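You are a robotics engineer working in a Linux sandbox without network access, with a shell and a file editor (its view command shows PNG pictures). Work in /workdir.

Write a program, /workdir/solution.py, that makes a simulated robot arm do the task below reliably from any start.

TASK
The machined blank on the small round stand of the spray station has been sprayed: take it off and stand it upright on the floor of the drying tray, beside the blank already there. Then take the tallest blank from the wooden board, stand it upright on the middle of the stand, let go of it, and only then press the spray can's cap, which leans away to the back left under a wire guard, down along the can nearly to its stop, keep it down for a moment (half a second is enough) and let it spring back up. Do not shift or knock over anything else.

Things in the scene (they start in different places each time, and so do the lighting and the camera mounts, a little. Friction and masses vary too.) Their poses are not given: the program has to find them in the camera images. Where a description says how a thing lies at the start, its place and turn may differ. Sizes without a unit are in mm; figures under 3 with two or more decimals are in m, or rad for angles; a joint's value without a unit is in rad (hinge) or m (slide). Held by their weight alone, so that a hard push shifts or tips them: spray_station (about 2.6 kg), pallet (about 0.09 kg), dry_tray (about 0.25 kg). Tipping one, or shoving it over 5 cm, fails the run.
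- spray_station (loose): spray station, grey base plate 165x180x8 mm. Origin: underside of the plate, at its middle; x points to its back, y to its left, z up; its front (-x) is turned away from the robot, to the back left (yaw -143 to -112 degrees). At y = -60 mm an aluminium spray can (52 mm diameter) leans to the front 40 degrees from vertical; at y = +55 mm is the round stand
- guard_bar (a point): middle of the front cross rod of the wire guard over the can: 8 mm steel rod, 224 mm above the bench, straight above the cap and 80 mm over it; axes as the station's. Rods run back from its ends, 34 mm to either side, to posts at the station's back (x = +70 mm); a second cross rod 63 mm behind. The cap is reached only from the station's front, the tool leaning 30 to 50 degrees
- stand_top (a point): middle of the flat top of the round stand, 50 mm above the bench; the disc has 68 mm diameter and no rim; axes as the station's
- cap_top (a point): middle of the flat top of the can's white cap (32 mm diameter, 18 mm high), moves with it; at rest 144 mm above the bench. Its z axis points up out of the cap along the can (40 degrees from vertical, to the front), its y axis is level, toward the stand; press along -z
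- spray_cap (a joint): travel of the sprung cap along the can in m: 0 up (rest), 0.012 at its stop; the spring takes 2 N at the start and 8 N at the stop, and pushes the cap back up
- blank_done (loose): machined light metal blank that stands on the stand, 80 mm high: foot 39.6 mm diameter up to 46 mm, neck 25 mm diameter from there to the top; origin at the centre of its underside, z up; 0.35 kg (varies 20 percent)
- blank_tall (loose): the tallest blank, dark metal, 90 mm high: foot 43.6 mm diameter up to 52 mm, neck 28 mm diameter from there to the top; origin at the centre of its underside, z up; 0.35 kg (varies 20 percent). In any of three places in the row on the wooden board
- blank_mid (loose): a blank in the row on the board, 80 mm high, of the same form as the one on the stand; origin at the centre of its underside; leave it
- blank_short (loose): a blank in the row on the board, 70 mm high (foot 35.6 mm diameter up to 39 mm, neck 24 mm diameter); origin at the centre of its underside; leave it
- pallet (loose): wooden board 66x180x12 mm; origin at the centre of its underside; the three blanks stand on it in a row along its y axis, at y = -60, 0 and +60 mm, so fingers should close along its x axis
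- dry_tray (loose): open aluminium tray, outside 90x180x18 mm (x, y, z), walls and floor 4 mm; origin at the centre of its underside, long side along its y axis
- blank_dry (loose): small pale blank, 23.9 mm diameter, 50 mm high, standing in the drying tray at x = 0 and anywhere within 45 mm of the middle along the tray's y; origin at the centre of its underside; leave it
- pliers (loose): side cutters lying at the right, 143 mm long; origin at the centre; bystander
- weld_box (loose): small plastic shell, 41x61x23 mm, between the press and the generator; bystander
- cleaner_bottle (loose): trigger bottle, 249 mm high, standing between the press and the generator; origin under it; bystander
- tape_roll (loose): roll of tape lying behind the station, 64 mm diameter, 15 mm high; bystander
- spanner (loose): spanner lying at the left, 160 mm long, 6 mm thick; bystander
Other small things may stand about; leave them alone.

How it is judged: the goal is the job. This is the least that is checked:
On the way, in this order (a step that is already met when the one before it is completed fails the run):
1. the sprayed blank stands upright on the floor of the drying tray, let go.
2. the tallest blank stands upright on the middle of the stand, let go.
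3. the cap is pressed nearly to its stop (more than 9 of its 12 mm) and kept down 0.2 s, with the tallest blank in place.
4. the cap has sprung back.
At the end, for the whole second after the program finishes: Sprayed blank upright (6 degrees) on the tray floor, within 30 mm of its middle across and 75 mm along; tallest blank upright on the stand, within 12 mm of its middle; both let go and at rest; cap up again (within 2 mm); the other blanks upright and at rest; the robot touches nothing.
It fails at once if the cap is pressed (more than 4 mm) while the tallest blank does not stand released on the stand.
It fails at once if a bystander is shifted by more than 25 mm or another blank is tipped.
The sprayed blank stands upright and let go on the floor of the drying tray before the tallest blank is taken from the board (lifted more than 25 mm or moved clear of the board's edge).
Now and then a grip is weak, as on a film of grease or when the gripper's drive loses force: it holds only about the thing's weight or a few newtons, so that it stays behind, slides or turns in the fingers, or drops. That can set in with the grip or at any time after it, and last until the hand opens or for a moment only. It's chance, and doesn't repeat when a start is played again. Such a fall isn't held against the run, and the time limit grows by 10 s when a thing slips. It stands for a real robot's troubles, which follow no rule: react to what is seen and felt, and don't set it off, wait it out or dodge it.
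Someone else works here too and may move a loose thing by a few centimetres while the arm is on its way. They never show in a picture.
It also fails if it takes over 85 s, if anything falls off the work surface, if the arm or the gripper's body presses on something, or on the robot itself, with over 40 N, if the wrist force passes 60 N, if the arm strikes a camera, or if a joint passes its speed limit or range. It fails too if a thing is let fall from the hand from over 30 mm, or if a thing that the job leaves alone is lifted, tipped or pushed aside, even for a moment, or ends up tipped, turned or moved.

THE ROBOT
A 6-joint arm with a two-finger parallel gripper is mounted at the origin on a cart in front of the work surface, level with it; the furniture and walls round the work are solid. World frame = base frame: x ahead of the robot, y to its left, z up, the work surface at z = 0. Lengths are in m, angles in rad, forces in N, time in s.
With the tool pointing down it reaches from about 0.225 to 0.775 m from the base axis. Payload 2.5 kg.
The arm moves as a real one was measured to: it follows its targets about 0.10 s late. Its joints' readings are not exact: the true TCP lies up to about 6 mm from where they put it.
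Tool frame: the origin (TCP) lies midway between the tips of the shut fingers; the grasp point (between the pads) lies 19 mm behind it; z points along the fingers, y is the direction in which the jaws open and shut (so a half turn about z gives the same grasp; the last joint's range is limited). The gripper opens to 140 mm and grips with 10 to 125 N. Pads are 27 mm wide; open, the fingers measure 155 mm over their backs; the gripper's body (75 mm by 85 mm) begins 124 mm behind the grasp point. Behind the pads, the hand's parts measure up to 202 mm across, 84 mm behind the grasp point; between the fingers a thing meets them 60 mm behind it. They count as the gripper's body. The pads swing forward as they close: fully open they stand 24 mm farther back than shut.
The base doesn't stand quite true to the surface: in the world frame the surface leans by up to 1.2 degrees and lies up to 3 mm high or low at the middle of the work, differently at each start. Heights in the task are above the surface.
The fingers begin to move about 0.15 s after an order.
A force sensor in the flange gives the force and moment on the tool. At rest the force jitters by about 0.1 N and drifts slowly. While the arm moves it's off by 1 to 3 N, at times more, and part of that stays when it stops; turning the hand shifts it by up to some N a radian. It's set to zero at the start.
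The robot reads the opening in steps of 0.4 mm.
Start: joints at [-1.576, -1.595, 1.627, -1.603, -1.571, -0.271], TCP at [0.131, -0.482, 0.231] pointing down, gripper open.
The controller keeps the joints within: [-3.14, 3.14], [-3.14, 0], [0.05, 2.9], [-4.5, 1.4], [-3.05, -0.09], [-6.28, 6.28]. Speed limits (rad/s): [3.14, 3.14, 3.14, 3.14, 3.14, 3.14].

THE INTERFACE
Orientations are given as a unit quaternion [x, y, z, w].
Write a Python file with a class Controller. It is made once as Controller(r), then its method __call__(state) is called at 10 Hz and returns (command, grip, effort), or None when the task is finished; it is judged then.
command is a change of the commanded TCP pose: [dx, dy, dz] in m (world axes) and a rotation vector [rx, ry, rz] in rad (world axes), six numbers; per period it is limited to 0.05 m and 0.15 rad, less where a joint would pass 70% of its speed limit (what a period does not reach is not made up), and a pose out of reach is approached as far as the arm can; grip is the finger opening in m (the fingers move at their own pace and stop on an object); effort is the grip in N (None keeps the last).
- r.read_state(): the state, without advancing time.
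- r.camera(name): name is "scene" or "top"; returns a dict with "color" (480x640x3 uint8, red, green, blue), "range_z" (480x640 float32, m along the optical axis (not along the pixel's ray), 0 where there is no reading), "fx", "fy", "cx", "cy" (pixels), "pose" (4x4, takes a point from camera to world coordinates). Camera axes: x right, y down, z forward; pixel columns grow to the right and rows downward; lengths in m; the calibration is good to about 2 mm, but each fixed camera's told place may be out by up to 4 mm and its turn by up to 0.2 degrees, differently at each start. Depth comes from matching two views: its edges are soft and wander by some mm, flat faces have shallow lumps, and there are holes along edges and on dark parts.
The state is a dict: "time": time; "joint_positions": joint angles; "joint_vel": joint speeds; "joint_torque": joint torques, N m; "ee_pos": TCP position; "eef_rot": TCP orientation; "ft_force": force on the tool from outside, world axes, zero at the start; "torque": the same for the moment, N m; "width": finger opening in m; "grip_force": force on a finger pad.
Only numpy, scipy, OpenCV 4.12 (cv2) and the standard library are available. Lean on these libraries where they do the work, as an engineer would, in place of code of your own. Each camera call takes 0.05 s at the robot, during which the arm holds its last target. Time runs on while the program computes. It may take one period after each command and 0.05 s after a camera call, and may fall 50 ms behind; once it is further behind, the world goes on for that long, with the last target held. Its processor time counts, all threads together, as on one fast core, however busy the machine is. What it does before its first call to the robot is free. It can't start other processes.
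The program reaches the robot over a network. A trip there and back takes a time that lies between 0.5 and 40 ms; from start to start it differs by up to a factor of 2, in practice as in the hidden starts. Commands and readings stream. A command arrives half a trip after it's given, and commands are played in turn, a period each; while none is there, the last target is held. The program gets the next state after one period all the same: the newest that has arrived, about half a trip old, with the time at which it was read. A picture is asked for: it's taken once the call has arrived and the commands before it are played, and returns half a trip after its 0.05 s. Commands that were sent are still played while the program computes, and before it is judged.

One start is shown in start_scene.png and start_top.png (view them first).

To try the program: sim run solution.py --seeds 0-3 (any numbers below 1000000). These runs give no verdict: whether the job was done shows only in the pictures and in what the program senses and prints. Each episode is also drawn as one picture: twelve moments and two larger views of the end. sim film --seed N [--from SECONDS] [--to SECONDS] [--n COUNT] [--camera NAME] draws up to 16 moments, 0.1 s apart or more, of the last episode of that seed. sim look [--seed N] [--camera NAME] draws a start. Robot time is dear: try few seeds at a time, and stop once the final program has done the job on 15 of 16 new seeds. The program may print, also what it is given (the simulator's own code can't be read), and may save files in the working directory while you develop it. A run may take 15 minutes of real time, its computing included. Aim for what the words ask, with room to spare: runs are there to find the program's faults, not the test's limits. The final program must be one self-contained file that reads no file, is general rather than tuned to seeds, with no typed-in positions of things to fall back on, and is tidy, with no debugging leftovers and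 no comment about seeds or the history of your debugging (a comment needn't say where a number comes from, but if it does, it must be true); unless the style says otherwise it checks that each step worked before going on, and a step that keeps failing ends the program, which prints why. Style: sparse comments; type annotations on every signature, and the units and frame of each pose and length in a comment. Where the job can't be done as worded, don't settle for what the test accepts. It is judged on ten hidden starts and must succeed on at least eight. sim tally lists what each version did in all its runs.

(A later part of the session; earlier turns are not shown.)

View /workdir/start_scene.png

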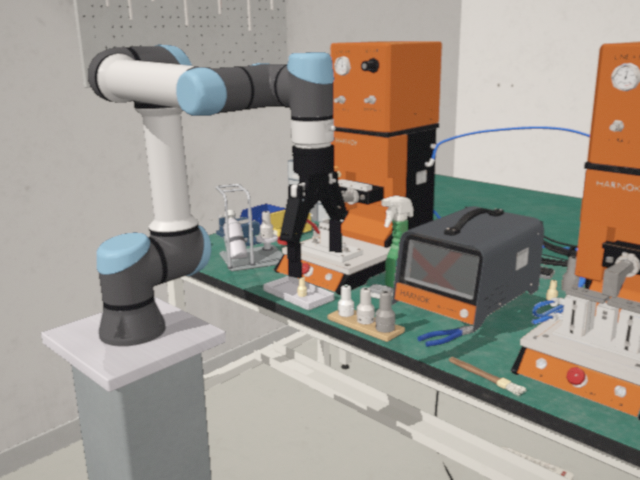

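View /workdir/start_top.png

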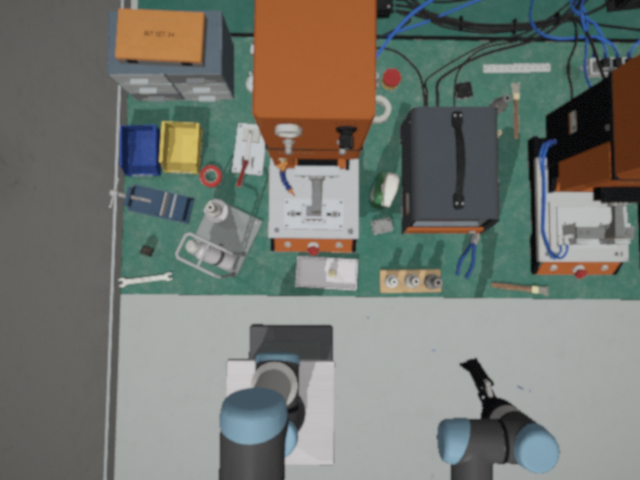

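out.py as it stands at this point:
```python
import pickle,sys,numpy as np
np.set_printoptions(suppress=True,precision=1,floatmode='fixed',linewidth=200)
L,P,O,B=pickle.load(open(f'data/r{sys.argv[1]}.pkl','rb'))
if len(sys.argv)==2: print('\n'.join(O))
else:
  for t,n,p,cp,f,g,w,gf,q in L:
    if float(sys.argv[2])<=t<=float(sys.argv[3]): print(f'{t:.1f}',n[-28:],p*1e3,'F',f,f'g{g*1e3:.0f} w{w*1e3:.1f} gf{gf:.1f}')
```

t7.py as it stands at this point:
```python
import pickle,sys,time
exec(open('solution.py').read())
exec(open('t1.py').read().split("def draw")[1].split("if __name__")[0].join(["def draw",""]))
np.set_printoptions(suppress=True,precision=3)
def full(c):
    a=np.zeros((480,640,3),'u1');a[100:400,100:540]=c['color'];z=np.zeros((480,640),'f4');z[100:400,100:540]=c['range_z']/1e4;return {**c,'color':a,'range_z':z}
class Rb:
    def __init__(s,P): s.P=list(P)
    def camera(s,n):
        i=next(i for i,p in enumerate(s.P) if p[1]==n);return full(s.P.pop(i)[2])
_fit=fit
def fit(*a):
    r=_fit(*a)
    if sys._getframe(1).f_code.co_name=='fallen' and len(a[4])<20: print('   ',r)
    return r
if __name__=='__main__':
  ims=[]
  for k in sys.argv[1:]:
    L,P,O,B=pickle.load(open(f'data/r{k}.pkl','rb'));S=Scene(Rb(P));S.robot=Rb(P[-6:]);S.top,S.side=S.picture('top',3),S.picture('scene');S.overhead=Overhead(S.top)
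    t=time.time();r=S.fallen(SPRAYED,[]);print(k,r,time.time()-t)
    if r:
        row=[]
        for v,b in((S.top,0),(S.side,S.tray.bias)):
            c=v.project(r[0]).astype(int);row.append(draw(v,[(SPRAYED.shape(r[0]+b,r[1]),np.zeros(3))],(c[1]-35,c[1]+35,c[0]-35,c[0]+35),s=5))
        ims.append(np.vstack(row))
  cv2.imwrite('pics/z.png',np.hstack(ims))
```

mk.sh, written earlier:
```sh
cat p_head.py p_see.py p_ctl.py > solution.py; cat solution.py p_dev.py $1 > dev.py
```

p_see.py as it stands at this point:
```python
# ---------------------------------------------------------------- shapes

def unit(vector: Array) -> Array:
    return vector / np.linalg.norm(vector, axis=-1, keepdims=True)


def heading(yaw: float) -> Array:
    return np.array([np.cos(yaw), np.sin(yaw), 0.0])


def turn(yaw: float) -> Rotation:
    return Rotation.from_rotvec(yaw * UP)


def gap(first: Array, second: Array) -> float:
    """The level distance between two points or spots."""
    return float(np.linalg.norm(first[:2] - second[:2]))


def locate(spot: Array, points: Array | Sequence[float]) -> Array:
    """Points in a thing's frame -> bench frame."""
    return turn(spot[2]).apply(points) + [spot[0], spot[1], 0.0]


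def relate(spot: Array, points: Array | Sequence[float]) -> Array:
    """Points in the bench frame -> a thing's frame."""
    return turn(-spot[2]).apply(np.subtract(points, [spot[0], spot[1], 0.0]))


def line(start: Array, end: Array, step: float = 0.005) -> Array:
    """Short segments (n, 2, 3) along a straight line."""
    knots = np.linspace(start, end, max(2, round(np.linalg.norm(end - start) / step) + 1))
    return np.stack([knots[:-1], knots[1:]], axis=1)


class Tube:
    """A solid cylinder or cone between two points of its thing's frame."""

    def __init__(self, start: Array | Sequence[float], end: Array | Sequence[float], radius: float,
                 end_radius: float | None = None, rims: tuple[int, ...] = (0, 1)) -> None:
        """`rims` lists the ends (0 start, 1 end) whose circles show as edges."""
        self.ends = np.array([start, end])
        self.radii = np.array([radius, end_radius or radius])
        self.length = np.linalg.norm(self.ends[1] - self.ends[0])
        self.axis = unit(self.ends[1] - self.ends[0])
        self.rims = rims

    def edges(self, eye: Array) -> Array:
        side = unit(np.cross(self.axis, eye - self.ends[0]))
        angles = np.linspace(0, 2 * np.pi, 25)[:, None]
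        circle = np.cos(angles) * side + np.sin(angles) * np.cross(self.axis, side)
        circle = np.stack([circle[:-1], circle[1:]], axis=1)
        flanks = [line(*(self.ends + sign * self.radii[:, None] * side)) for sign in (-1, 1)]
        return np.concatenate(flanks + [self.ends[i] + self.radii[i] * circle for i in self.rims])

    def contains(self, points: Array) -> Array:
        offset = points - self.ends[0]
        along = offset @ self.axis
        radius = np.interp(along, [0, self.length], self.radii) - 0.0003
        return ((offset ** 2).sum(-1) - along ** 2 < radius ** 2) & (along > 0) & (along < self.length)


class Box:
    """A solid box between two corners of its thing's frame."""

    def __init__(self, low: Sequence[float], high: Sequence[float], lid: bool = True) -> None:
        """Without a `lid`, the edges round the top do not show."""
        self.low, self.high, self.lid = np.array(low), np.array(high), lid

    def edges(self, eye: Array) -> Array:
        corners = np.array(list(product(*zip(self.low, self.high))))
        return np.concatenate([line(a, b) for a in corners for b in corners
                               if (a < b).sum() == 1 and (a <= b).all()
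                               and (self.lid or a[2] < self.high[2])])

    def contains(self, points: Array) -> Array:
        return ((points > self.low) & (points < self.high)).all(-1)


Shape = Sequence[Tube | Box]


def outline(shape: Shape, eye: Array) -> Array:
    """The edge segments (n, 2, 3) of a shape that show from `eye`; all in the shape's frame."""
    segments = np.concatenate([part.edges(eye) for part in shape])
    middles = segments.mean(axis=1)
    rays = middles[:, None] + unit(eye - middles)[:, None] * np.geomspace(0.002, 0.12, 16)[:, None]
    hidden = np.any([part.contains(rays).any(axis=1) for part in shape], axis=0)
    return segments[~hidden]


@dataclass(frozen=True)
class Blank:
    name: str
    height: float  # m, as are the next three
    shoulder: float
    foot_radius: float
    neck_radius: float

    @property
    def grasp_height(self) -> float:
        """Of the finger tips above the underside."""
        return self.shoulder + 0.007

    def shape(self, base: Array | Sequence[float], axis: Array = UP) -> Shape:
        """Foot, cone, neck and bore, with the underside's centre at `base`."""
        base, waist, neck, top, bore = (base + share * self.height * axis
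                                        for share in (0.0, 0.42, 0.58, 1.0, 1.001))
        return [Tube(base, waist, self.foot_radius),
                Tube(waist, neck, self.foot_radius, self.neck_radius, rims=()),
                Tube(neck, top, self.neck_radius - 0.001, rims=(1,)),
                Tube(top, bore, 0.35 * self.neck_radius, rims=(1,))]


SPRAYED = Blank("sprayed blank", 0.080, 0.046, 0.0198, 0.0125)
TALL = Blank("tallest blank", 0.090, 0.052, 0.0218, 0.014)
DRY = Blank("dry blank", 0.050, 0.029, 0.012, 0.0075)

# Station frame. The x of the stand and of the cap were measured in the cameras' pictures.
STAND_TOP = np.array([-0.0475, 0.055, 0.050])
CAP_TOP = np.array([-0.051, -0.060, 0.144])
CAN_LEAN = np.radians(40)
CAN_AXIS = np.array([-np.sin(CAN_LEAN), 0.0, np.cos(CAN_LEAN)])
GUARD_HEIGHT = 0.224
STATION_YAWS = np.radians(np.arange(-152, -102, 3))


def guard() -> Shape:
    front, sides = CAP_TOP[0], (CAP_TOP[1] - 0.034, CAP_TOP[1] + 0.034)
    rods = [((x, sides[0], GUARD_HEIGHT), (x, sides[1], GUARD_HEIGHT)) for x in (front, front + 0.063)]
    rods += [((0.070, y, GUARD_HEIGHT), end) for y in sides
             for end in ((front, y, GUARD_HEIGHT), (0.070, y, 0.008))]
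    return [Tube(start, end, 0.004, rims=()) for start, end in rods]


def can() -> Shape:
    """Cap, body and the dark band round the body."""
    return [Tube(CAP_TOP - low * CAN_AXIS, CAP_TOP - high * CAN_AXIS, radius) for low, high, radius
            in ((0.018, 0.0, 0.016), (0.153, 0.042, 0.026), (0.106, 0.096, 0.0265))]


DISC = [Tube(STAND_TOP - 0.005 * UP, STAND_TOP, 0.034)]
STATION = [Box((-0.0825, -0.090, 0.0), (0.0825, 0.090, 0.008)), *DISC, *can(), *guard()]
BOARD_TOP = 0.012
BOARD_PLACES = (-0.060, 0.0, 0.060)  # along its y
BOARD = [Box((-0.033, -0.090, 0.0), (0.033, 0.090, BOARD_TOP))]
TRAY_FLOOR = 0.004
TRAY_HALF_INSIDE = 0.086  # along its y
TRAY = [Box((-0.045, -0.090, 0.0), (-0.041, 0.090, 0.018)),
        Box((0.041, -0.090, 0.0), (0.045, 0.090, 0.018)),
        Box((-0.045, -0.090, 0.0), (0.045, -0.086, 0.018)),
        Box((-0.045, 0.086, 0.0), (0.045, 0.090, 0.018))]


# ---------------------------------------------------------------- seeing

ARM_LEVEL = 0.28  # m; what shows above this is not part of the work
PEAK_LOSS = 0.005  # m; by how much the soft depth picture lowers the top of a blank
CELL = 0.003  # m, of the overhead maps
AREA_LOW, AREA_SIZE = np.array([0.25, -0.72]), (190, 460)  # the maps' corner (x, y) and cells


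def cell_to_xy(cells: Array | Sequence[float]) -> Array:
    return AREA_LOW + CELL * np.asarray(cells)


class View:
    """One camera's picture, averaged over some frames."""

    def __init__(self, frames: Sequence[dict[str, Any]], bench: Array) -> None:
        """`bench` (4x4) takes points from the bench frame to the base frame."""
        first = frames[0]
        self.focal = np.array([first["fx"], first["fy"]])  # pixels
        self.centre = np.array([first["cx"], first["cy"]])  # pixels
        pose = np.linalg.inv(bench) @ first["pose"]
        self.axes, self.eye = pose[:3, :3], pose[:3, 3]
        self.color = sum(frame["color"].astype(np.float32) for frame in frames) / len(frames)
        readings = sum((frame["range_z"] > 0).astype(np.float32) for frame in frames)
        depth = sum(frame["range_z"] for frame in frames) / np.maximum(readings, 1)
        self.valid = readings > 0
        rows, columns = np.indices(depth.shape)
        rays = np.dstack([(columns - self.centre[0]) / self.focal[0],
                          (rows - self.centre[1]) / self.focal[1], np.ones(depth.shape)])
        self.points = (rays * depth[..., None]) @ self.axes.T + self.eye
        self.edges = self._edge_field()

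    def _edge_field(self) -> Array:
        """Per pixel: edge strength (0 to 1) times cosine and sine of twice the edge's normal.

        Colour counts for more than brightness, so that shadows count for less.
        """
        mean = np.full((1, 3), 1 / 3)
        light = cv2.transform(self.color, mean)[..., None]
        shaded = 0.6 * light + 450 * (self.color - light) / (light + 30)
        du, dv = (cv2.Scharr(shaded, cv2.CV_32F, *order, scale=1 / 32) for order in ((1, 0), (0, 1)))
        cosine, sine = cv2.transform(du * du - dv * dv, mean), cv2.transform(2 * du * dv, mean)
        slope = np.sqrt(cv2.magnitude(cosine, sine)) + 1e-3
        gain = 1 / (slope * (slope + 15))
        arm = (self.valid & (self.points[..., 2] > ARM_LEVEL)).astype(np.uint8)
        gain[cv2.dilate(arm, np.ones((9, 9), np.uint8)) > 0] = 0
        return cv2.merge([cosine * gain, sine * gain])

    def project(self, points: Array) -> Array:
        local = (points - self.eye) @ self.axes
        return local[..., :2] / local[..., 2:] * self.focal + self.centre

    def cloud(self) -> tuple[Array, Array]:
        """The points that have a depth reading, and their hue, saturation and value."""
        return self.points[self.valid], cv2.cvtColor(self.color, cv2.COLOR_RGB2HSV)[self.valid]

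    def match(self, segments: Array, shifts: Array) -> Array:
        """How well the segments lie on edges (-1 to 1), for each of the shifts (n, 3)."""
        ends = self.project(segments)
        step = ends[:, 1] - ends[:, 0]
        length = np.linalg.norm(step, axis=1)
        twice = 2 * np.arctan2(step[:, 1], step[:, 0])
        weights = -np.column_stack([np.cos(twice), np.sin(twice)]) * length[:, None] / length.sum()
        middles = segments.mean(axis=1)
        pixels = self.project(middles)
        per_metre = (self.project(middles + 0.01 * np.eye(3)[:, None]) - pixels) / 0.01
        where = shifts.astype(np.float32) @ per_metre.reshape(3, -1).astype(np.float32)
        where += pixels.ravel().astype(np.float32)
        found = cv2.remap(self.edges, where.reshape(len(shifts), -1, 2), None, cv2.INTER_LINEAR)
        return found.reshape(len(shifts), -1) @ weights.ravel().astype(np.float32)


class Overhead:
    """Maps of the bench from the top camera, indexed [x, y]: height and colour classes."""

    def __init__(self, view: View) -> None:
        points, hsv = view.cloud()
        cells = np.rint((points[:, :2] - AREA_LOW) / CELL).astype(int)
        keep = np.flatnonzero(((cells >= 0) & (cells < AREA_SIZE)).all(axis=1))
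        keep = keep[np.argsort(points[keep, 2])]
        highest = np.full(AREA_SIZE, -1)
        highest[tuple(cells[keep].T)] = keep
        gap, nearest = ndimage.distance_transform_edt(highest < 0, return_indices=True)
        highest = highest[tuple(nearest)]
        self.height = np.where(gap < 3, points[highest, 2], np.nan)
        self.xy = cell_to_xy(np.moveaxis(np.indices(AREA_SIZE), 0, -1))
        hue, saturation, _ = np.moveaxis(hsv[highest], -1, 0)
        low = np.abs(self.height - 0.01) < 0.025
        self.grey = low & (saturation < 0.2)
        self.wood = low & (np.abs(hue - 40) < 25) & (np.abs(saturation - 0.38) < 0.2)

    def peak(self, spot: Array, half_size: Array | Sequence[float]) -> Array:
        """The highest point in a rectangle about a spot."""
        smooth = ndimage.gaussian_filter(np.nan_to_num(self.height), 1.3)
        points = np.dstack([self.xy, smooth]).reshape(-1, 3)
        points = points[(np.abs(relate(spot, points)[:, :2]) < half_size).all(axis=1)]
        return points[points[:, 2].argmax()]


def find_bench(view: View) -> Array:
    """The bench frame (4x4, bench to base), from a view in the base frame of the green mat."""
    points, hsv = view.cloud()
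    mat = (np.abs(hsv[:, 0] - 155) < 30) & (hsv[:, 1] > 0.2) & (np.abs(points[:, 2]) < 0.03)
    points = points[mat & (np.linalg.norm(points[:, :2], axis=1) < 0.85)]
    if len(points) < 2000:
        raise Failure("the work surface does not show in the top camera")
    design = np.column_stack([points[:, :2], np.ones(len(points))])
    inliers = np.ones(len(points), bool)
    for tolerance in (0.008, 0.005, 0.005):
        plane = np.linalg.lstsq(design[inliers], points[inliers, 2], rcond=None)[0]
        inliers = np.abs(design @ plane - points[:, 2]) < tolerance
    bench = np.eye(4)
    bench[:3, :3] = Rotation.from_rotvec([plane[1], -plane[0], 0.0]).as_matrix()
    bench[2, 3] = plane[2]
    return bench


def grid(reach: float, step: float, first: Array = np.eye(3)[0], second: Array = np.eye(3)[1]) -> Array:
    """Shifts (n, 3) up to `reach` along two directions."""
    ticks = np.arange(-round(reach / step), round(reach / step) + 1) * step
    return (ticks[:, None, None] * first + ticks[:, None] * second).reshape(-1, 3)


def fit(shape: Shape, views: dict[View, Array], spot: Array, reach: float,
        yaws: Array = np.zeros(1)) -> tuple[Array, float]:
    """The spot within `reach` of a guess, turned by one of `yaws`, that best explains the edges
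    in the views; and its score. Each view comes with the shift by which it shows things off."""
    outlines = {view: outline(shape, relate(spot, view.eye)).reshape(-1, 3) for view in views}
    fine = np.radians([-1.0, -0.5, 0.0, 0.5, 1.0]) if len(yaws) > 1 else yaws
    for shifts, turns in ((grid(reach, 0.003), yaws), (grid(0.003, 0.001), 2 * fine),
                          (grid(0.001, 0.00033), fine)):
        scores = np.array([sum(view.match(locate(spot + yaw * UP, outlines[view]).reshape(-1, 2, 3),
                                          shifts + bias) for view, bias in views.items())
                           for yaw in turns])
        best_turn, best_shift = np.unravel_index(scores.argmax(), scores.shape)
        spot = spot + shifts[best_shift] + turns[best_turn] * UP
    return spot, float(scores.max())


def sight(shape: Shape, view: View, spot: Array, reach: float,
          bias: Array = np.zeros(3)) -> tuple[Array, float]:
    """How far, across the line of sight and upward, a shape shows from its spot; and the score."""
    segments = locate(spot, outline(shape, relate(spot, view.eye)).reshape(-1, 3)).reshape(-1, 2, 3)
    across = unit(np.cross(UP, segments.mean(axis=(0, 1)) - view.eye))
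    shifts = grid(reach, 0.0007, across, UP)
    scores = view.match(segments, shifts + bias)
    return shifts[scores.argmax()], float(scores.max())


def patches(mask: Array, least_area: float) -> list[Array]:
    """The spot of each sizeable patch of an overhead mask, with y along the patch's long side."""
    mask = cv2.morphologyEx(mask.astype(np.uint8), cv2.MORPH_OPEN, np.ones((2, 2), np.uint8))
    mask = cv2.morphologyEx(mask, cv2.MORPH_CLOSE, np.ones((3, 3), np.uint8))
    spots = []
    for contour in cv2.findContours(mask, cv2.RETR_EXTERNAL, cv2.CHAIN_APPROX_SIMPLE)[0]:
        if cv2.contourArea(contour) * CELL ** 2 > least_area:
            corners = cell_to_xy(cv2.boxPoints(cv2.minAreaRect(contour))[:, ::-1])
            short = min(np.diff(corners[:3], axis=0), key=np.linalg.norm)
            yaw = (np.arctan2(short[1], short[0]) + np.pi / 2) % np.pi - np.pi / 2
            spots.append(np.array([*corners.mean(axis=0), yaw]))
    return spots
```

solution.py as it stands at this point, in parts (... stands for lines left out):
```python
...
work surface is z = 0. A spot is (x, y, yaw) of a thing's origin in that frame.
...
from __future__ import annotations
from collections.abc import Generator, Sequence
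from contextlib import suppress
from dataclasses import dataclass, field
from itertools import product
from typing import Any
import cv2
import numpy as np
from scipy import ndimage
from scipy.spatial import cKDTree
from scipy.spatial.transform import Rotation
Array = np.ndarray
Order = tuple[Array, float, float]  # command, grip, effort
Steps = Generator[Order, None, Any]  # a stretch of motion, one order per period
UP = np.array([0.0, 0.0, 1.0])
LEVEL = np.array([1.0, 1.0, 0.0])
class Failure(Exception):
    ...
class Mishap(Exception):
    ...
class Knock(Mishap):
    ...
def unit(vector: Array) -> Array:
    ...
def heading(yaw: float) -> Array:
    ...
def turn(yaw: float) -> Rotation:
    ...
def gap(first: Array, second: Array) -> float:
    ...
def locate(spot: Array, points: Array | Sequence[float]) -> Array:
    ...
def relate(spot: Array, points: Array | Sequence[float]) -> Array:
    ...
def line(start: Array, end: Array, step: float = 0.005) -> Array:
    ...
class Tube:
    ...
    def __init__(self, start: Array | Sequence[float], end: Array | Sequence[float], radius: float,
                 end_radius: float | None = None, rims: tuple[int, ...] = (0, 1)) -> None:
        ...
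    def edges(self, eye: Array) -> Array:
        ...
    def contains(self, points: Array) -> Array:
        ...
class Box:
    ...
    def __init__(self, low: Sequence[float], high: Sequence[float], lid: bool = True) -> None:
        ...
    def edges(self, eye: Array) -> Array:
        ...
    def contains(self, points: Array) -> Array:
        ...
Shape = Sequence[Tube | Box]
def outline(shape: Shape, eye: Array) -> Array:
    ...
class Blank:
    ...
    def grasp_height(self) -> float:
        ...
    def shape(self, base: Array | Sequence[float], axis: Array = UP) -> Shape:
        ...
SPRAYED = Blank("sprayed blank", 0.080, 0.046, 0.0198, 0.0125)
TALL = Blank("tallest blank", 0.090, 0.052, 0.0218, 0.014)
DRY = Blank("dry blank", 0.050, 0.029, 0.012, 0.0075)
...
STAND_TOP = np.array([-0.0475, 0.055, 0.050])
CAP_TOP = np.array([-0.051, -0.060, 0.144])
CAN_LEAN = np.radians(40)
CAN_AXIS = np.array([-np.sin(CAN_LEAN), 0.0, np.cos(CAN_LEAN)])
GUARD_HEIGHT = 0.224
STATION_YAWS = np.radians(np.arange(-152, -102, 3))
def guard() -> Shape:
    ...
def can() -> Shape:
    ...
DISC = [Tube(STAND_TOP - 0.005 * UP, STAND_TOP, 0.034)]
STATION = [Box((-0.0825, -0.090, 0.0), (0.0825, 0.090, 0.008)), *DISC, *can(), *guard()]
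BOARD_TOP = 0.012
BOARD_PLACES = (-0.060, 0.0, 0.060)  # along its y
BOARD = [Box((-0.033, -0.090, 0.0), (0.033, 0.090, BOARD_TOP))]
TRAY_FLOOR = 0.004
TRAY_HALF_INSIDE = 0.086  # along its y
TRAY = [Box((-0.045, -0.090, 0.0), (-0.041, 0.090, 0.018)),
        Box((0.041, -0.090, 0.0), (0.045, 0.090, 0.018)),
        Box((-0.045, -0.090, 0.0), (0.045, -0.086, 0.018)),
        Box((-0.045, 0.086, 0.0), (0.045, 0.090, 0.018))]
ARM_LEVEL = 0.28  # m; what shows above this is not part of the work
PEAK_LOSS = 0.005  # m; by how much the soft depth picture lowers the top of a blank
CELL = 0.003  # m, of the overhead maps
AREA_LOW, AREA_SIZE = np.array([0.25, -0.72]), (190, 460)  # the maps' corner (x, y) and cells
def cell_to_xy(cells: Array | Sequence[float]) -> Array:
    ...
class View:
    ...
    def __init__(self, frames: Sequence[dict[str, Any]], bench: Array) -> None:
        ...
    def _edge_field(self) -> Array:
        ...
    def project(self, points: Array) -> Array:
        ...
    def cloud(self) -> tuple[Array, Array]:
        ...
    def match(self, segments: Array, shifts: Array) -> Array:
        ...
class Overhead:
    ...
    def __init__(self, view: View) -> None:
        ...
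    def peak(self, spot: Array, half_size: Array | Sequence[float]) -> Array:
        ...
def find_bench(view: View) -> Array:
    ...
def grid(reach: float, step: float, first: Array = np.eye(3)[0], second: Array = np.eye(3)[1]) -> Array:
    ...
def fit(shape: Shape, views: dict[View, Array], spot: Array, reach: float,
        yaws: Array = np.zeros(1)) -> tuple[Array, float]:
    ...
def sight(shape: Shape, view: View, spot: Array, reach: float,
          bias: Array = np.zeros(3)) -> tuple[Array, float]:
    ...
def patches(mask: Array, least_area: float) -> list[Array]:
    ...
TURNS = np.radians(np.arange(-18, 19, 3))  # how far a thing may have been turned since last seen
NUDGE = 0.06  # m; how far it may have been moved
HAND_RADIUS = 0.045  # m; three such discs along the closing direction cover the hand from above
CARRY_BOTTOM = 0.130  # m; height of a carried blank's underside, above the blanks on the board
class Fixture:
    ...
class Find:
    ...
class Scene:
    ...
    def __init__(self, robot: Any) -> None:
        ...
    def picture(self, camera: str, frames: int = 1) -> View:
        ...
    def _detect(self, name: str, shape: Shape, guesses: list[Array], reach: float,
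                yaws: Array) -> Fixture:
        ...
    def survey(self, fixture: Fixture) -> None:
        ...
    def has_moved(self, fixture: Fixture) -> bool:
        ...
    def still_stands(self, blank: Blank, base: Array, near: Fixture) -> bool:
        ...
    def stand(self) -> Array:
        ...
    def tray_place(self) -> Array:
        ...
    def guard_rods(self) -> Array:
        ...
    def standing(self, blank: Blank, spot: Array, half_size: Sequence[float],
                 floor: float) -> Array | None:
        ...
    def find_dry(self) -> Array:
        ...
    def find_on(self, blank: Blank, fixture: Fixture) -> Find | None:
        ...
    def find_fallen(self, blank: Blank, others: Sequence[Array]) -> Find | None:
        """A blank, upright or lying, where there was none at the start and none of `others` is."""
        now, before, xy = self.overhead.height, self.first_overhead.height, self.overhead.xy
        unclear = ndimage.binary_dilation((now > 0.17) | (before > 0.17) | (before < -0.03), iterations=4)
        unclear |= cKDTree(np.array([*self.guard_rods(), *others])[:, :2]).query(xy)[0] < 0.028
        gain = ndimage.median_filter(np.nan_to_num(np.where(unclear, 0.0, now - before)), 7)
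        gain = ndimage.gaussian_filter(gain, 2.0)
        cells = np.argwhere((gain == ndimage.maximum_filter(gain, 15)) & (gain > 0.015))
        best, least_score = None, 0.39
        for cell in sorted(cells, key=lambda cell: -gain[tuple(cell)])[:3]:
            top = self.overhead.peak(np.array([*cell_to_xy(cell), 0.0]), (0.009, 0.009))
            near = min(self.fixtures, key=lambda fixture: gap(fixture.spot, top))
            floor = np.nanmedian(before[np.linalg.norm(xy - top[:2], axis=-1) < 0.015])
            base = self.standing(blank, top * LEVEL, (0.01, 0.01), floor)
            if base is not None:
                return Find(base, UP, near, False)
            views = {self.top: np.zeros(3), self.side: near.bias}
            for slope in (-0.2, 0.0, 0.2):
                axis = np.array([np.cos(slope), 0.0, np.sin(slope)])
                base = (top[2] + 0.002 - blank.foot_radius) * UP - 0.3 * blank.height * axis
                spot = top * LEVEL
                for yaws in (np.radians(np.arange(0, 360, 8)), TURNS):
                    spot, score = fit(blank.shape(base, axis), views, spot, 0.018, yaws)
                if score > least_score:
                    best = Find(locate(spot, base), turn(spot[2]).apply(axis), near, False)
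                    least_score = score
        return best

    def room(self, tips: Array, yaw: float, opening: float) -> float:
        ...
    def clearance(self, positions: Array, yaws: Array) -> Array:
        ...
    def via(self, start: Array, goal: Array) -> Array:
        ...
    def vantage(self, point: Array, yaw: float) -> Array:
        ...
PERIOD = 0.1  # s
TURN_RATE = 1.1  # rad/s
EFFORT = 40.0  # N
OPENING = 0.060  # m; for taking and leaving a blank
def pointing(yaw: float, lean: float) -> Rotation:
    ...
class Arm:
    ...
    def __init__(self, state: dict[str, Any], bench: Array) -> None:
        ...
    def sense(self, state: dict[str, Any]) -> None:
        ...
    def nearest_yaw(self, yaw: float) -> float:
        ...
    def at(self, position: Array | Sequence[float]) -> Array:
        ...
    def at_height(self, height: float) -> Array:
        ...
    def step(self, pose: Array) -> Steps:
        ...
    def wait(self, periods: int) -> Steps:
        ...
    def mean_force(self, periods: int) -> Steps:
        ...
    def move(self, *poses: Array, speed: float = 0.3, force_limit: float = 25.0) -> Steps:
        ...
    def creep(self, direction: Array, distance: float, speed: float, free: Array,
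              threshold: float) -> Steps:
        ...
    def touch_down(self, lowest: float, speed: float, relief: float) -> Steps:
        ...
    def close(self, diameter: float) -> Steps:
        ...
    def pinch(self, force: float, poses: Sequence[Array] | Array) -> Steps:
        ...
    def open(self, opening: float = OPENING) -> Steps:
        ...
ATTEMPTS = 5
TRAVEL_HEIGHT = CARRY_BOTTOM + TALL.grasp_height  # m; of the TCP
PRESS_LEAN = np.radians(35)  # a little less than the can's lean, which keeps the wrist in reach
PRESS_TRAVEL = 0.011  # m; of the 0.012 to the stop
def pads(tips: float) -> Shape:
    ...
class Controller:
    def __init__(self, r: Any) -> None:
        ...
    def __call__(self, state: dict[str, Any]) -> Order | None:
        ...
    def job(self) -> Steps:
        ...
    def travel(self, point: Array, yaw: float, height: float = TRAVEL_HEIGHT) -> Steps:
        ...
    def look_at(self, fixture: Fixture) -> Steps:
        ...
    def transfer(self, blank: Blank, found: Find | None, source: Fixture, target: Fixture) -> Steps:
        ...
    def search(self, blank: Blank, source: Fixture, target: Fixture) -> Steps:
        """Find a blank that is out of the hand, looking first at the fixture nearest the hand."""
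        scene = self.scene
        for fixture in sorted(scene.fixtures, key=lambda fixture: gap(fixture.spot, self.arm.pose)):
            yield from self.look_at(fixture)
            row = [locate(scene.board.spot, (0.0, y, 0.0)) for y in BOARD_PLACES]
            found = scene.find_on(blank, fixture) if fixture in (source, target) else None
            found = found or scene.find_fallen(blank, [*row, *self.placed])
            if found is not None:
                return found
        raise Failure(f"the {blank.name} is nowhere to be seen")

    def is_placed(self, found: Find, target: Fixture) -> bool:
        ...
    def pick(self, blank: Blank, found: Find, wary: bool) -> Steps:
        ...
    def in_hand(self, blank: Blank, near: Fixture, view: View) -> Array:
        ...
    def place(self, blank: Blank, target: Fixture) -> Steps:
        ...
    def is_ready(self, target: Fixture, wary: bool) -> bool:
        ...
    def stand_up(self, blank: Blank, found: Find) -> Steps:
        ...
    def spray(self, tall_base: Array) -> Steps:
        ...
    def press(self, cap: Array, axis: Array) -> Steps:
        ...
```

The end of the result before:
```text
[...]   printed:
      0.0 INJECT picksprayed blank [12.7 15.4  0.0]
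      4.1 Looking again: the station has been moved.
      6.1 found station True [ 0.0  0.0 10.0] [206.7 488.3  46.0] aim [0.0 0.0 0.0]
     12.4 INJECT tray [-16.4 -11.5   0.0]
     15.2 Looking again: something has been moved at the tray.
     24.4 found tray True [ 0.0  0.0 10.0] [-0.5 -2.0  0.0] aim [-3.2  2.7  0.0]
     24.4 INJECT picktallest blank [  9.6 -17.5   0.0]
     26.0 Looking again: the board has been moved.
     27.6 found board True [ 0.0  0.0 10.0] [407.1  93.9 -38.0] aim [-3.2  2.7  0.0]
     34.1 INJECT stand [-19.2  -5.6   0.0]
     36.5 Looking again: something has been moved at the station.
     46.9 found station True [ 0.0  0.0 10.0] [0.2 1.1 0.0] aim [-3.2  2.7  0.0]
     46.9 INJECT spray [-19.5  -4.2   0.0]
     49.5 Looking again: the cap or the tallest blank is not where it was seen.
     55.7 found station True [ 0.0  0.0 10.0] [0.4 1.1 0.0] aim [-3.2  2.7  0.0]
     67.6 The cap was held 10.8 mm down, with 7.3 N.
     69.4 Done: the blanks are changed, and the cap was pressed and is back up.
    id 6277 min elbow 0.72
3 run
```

```bash
cd /workdir; python3 out.py 7003 | tail -28; cat > t8.py <<'E'
from t7 import *
L,P,O,B=pickle.load(open(f'data/r7003.pkl','rb'));S=Scene(Rb(P));S.robot=Rb(P[-6:]);S.top,S.side=S.picture('top',3),S.picture('scene');S.overhead=Overhead(S.top)
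f=lambda h:cv2.applyColorMap(np.clip(np.nan_to_num(h)/.15*255,0,255).astype('u1'),cv2.COLORMAP_TURBO)[::-1,::-1]
a=np.vstack([f(S.overhead.height),f(S.overhead.height-S.first_overhead.height)]);c=S.top.color[120:320,120:580,::-1].astype('u1')
cv2.imwrite('pics/z.png',cv2.resize(np.vstack([a,c]),None,fx=3,fy=3,interpolation=0))
E
python3 t8.py
```

View /workdir/pics/z.png

```text
 46.8 found station True [ 0.0  0.0 10.0] [0.8 2.1 0.0] aim [-2.2 -1.1  0.0]
 46.8 INJECT spray [ 14.2 -14.0   0.0]
 49.5 # fit has_moved 11 0.06 [-15.0  13.7   0.5] 0.47
 49.5 # fit has_moved 11 0.0 [-4.0  4.0 -4.0] 0.2
 49.5 Looking again: the cap or the tallest blank is not where it was seen.
 52.8 # fit _detect 1 0.06 [0.0 0.0 0.0] 0.6
 52.8 # sight _detect 1 [-1.0  0.9  9.8] 0.46
 52.8 # fit find_fallen 4 0.018 [-21.7 -11.3 304.5] 0.25
 52.8 # fit find_fallen 4 0.018 [-21.0 -14.3  -3.0] 0.32
 52.8 # fit find_fallen 4 0.018 [-21.7  -9.0 307.0] 0.31
 52.8 # fit find_fallen 4 0.018 [-20.3 -15.7  -5.0] 0.26
 52.8 # fit find_fallen 4 0.018 [-21.0  -7.0 312.0] 0.24
 52.8 # fit find_fallen 4 0.018 [-2.3 -1.3 -2.5] 0.29
 52.8 # fit standing 4 0.006 [ 9.0 -3.7  0.0] 0.01
 52.8 # fit find_fallen 4 0.018 [ 13.0 -10.7 304.0] 0.49
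 52.8 # fit find_fallen 4 0.018 [0.3 0.0 0.0] 0.46
 52.8 # fit find_fallen 4 0.018 [ 16.3 -16.0 280.0] 0.48
 52.8 # fit find_fallen 4 0.018 [-0.3  0.3 -1.5] 0.49
 52.8 # fit find_fallen 4 0.018 [ 13.7 -17.3 255.0] 0.4
 52.8 # fit find_fallen 4 0.018 [0.0 0.7 6.5] 0.41
 52.8 # fit find_fallen 4 0.018 [-10.3 -14.7 328.0] 0.16
 52.8 # fit find_fallen 4 0.018 [-10.3 -21.0 -16.0] 0.2
 52.8 # fit find_fallen 4 0.018 [  3.0 -22.0  93.0] 0.21
 52.8 # fit find_fallen 4 0.018 [-3.0  0.0  6.0] 0.14
 52.8 # fit find_fallen 4 0.018 [  2.3 -13.7 111.5] 0.18
 52.8 # fit find_fallen 4 0.018 [ -0.3 -12.7 -19.0] 0.15
 52.8 found tray False [ 1.5 -9.9  0.0] [539.2 197.1   8.3] aim [-2.2 -1.1  0.0]
 52.8 Stopped: the tallest blank has fallen where the fingers cannot get at its neck.
```

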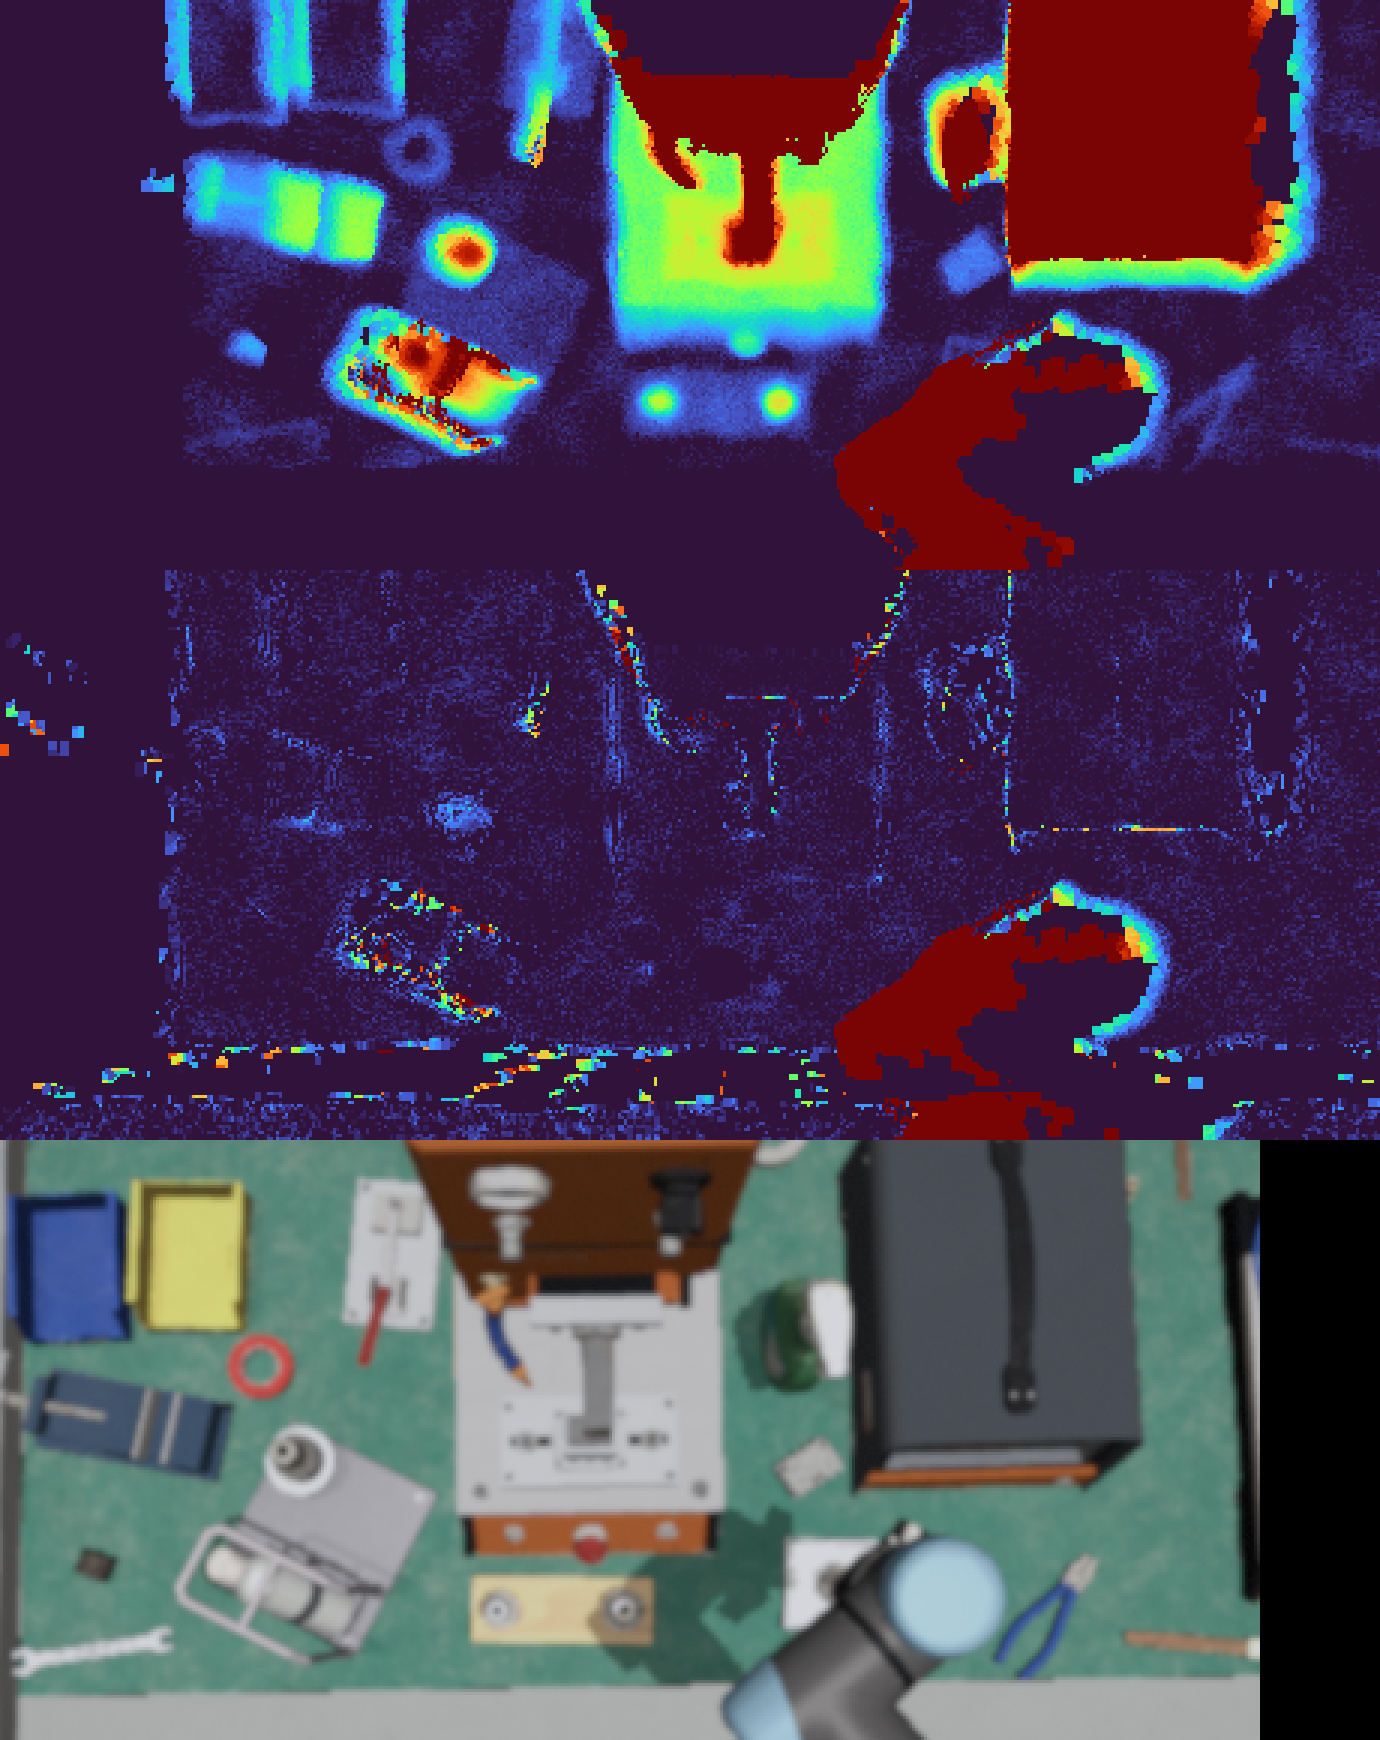

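```bash
cd /workdir; python3 - <<'E'
s=open('p_see.py').read()
def rep(a,b):
    global s
    assert s.count(a)==1,(a,s.count(a));s=s.replace(a,b)
rep('''        self.edges = self._edge_field()
''','''        self.high = self.valid & (self.points[..., 2] > ARM_LEVEL)
        self.edges = self._edge_field()
''')
rep('''        arm = (self.valid & (self.points[..., 2] > ARM_LEVEL)).astype(np.uint8)
        gain[cv2.dilate(arm, np.ones((9, 9), np.uint8)) > 0] = 0
''','''        gain[ndimage.maximum_filter(self.high, 9)] = 0
''')
rep('''        """The points that have a depth reading, and their hue, saturation and value."""
        return self.points[self.valid], cv2.cvtColor(self.color, cv2.COLOR_RGB2HSV)[self.valid]
''','''        """Points and their hue, saturation and value, less the smeared fringe of high things."""
        keep = self.high | (self.valid & ~ndimage.maximum_filter(self.high, 13))
        return self.points[keep], cv2.cvtColor(self.color, cv2.COLOR_RGB2HSV)[keep]
''')
rep("gap, nearest = ndimage","hole, nearest = ndimage");rep("np.where(gap < 3,","np.where(hole < 3,")
open('p_see.py','w').write(s)
s=open('p_ctl.py').read()
rep('''                if score > least_score:
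                    best = Find(locate(spot, base), turn(spot[2]).apply(axis), near, False)
                    least_score = score
''','''                base, axis = locate(spot, base), turn(spot[2]).apply(axis)
                spine = line(base, base + blank.height * axis).mean(axis=1)
                under = ndimage.map_coordinates(gain, ((spine[:, :2] - AREA_LOW) / CELL).T, order=1)
                if score > least_score and np.median(under) > 0.012:
                    best, least_score = Find(base, axis, near, False), score
''')
rep('''        """Find a blank that is out of the hand, looking first at the fixture nearest the hand."""
        scene = self.scene
        for fixture in sorted(scene.fixtures, key=lambda fixture: gap(fixture.spot, self.arm.pose)):
''','''        """Find a blank that is out of the hand, first at the nearer of its source and target."""
        scene, hand = self.scene, self.arm.pose
        for fixture in sorted(scene.fixtures, key=lambda f: (f not in (source, target), gap(f.spot, hand))):
''')
open('p_ctl.py','w').write(s)
E
cat > inj_slip.py <<'E'

# weak grip or drop, made by overriding the finger order
_C2=Controller
class Controller(_C2):
    def __init__(s,r):
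        super().__init__(r);s.t0=None;s.n=0;s.grasps=0;s.h=False
    def __call__(s,st):
        o=super().__call__(st)
        if o is None: return o
        k=int(abs(_PICS[0][2]['pose'][0,3])*1e6)%10000
        if s.arm.holding and not s.h:
            s.grasps+=1;s.w=st['width']
            g,dt,s.m={9756:(1,0,99),7003:(2,0,99),6277:(2,1.6,2),9087:(1,1.3,2),5620:(1,4.6,2),2678:(2,5.2,2),9136:(1,1.9,2),7163:(2,3.0,2)}[k]
            if s.grasps==g: s.t0=st['time']+dt
        s.h=s.arm.holding
        if s.t0 and st['time']>=s.t0 and s.n<s.m:
            if o[1]>.03: s.n=999;return o
            if s.n==0: print('INJECT at',s.arm.position*1e3)
            s.n+=1;return o[0],s.w+(.0045 if s.m>9 else .008),o[2]
        return o
E
sh mk.sh inj_slip.py; sed -i 's/^_fit=fit/_fit=fit;Scene.fallen=lambda s,b,o:(lambda f:f and (f.base,f.axis))(s.find_fallen(b,o))/' t7.py; python3 t7.py 7003;  sim run dev.py --seeds 4-11 | grep -v drawn
```

```text
7003 None 0.271653413772583
seed 4: ran (56.69 s, 1.98 s of it while the program computed)
  peaks (forces smoothed over 0.04 s; joint_speed as a share of its limit): {'wrist_N': 13.59, 'joint_speed': 0.26}
  printed:
      7.7 INJECT at [563.4 204.3 103.3]
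     11.0 Looking again: the grip on the sprayed blank is weak.
     12.8 found station True [ 0.0  0.0 10.0] [144.2 397.2  46.0] aim [ 1.6 -1.3  0.0]
     27.5 found tray True [ 0.0  0.0 10.0] [-2.2 -2.1  0.0] aim [ 1.1 -0.9  0.0]
     42.4 found station True [ 0.0  0.0 10.0] [-0.1 -0.3 -0.0] aim [ 1.1 -0.9  0.0]
     53.5 The cap was held 10.8 mm down, with 7.6 N.
     55.2 Done: the blanks are changed, and the cap was pressed and is back up.
    id 9756 min elbow 0.91
seed 5: ran (65.82 s, 1.43 s of it while the program computed)
  peaks (forces smoothed over 0.04 s; joint_speed as a share of its limit): {'wrist_N': 14.27, 'joint_speed': 0.52}
  printed:
     18.1 found tray True [ 0.0  0.0 10.0] [-0.2 -2.9  0.0] aim [-1.6 -1.6  0.0]
     23.1 INJECT at [414.6 -61.1  71.4]
     26.4 Looking again: the grip on the tallest blank is weak.
     28.1 found board True [ 0.0  0.0 10.0] [294.0 -14.9 -38.0] aim [-1.6 -1.6  0.0]
     35.5 Looking again: the grip on the tallest blank is weak.
     37.3 found board True [ 0.0  0.0 10.0] [293.8 -15.8 -38.0] aim [-1.6 -1.6  0.0]
     51.8 found station True [ 0.0  0.0 10.0] [0.9 1.7 0.0] aim [-1.6 -1.6  0.0]
     62.6 The cap was held 10.7 mm down, with 7.2 N.
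     64.3 Done: the blanks are changed, and the cap was pressed and is back up.
    id 7003 min elbow 1.08
seed 6: ran (32.75 s, 1.08 s of it while the program computed)
  peaks (forces smoothed over 0.04 s; joint_speed as a share of its limit): {'wrist_N': 12.44, 'joint_speed': 0.25}
  printed:
     17.5 found tray True [ 0.0  0.0 10.0] [-1.9 -2.1  0.0] aim [-3.2  2.7  0.0]
     24.8 INJECT at [ 420.7 -102.7  188.8]
     25.3 Looking again: the blank slipped out of the fingers.
     30.8 Stopped: the tallest blank is nowhere to be seen.
    id 6277 min elbow 1.41
seed 7: ran (31.0 s, 1.06 s of it while the program computed)
  peaks (forces smoothed over 0.04 s; joint_speed as a share of its limit): {'wrist_N': 5.59, 'joint_speed': 0.47}
  printed:
      9.4 INJECT at [544.7 159.6 188.4]
      9.9 Looking again: the blank slipped out of the fingers.
     12.1 found station False [-5.3 -8.3 -2.0] [ -8.2 247.4  19.5] aim [-4.3  3.6  0.0]
     12.1 Standing up the sprayed blank.
     28.9 found station False [ 0.0  0.0 10.0] [-14.1 239.6  -4.1] aim [-4.3  3.6  0.0]
     28.9 Stopped: there is no room for the hand round the sprayed blank.
    id 9087 min elbow 1.53
seed 8: ran (66.91 s, 1.72 s of it while the program computed)
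  peaks (forces smoothed over 0.04 s; joint_speed as a share of its limit): {'wrist_N': 10.69, 'joint_speed': 0.53}
  printed:
      9.5 Looking again: the grip on the sprayed blank is weak.
     11.4 found station True [ 0.0  0.0 10.0] [154.8 555.6  46.0] aim [-1.6  1.4  0.0]
     26.9 found tray True [ 0.0  0.0 10.0] [-1.0 -3.3  0.0] aim [-2.1  1.8  0.0]
     35.0 Looking again: the grip on the tallest blank is weak.
     36.8 found board True [ 0.0  0.0 10.0] [405.5   6.5 -38.0] aim [-2.1  1.8  0.0]
     51.6 found station True [ 0.0  0.0 10.0] [0.6 0.6 0.0] aim [-2.1  1.8  0.0]
     63.6 The cap was held 10.7 mm down, with 7.1 N.
     65.4 Done: the blanks are changed, and the cap was pressed and is back up.
    id 5620 min elbow 0.86
seed 9: ran (49.23 s, 1.59 s of it while the program computed)
  peaks (forces smoothed over 0.04 s; joint_speed as a share of its limit): {'wrist_N': 38.26, 'joint_speed': 0.28}
  printed:
     17.9 found tray True [ 0.0  0.0 10.0] [ 1.7 -3.3  0.0] aim [-6.3 -0.5  0.0]
     28.2 INJECT at [615.7 183.2 142.0]
     33.8 found station True [ 0.0  0.0 10.0] [-3.6 -0.9  0.0] aim [-6.3 -0.5  0.0]
     45.9 The cap was held 10.7 mm down, with 6.7 N.
     47.7 Done: the blanks are changed, and the cap was pressed and is back up.
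    id 2678 min elbow 0.7
seed 10: ran (18.17 s, 1.2 s of it while the program computed)
  peaks (forces smoothed over 0.04 s; joint_speed as a share of its limit): {'wrist_N': 4.72, 'joint_speed': 0.24}
  printed:
     10.2 INJECT at [456.8  22.0 189.0]
     10.7 Looking again: the blank slipped out of the fingers.
     16.3 Stopped: the sprayed blank is nowhere to be seen.
    id 9136 min elbow 1.41
seed 11: ran (56.11 s, 1.72 s of it while the program computed)
  peaks (forces smoothed over 0.04 s; joint_speed as a share of its limit): {'wrist_N': 12.7, 'joint_speed': 0.53}
  printed:
     16.5 found tray True [ 0.0  0.0 10.0] [-0.8  0.7  0.0] aim [ 5.3 -4.5  0.0]
     24.8 INJECT at [551.9 170.4 163.3]
     25.6 Looking again: the blank slipped out of the fingers.
     27.8 found station True [ 0.0  0.0 10.0] [10.4  0.9 -0.0] aim [ 5.3 -4.5  0.0]
     41.0 found station True [ 0.0  0.0 10.0] [2.3 1.6 0.0] aim [ 4.5 -0.9  0.0]
     52.9 The cap was held 10.7 mm down, with 7.2 N.
     54.6 Done: the blanks are changed, and the cap was pressed and is back up.
    id 7163 min elbow 0.78
8 run
Traceback (most recent call last):
  File "/workdir/t7.py", line 26, in <module>
    cv2.imwrite('pics/z.png',np.hstack(ims))
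                             ~~~~~~~~~^^^^^
ValueError: need at least one array to concatenate
```

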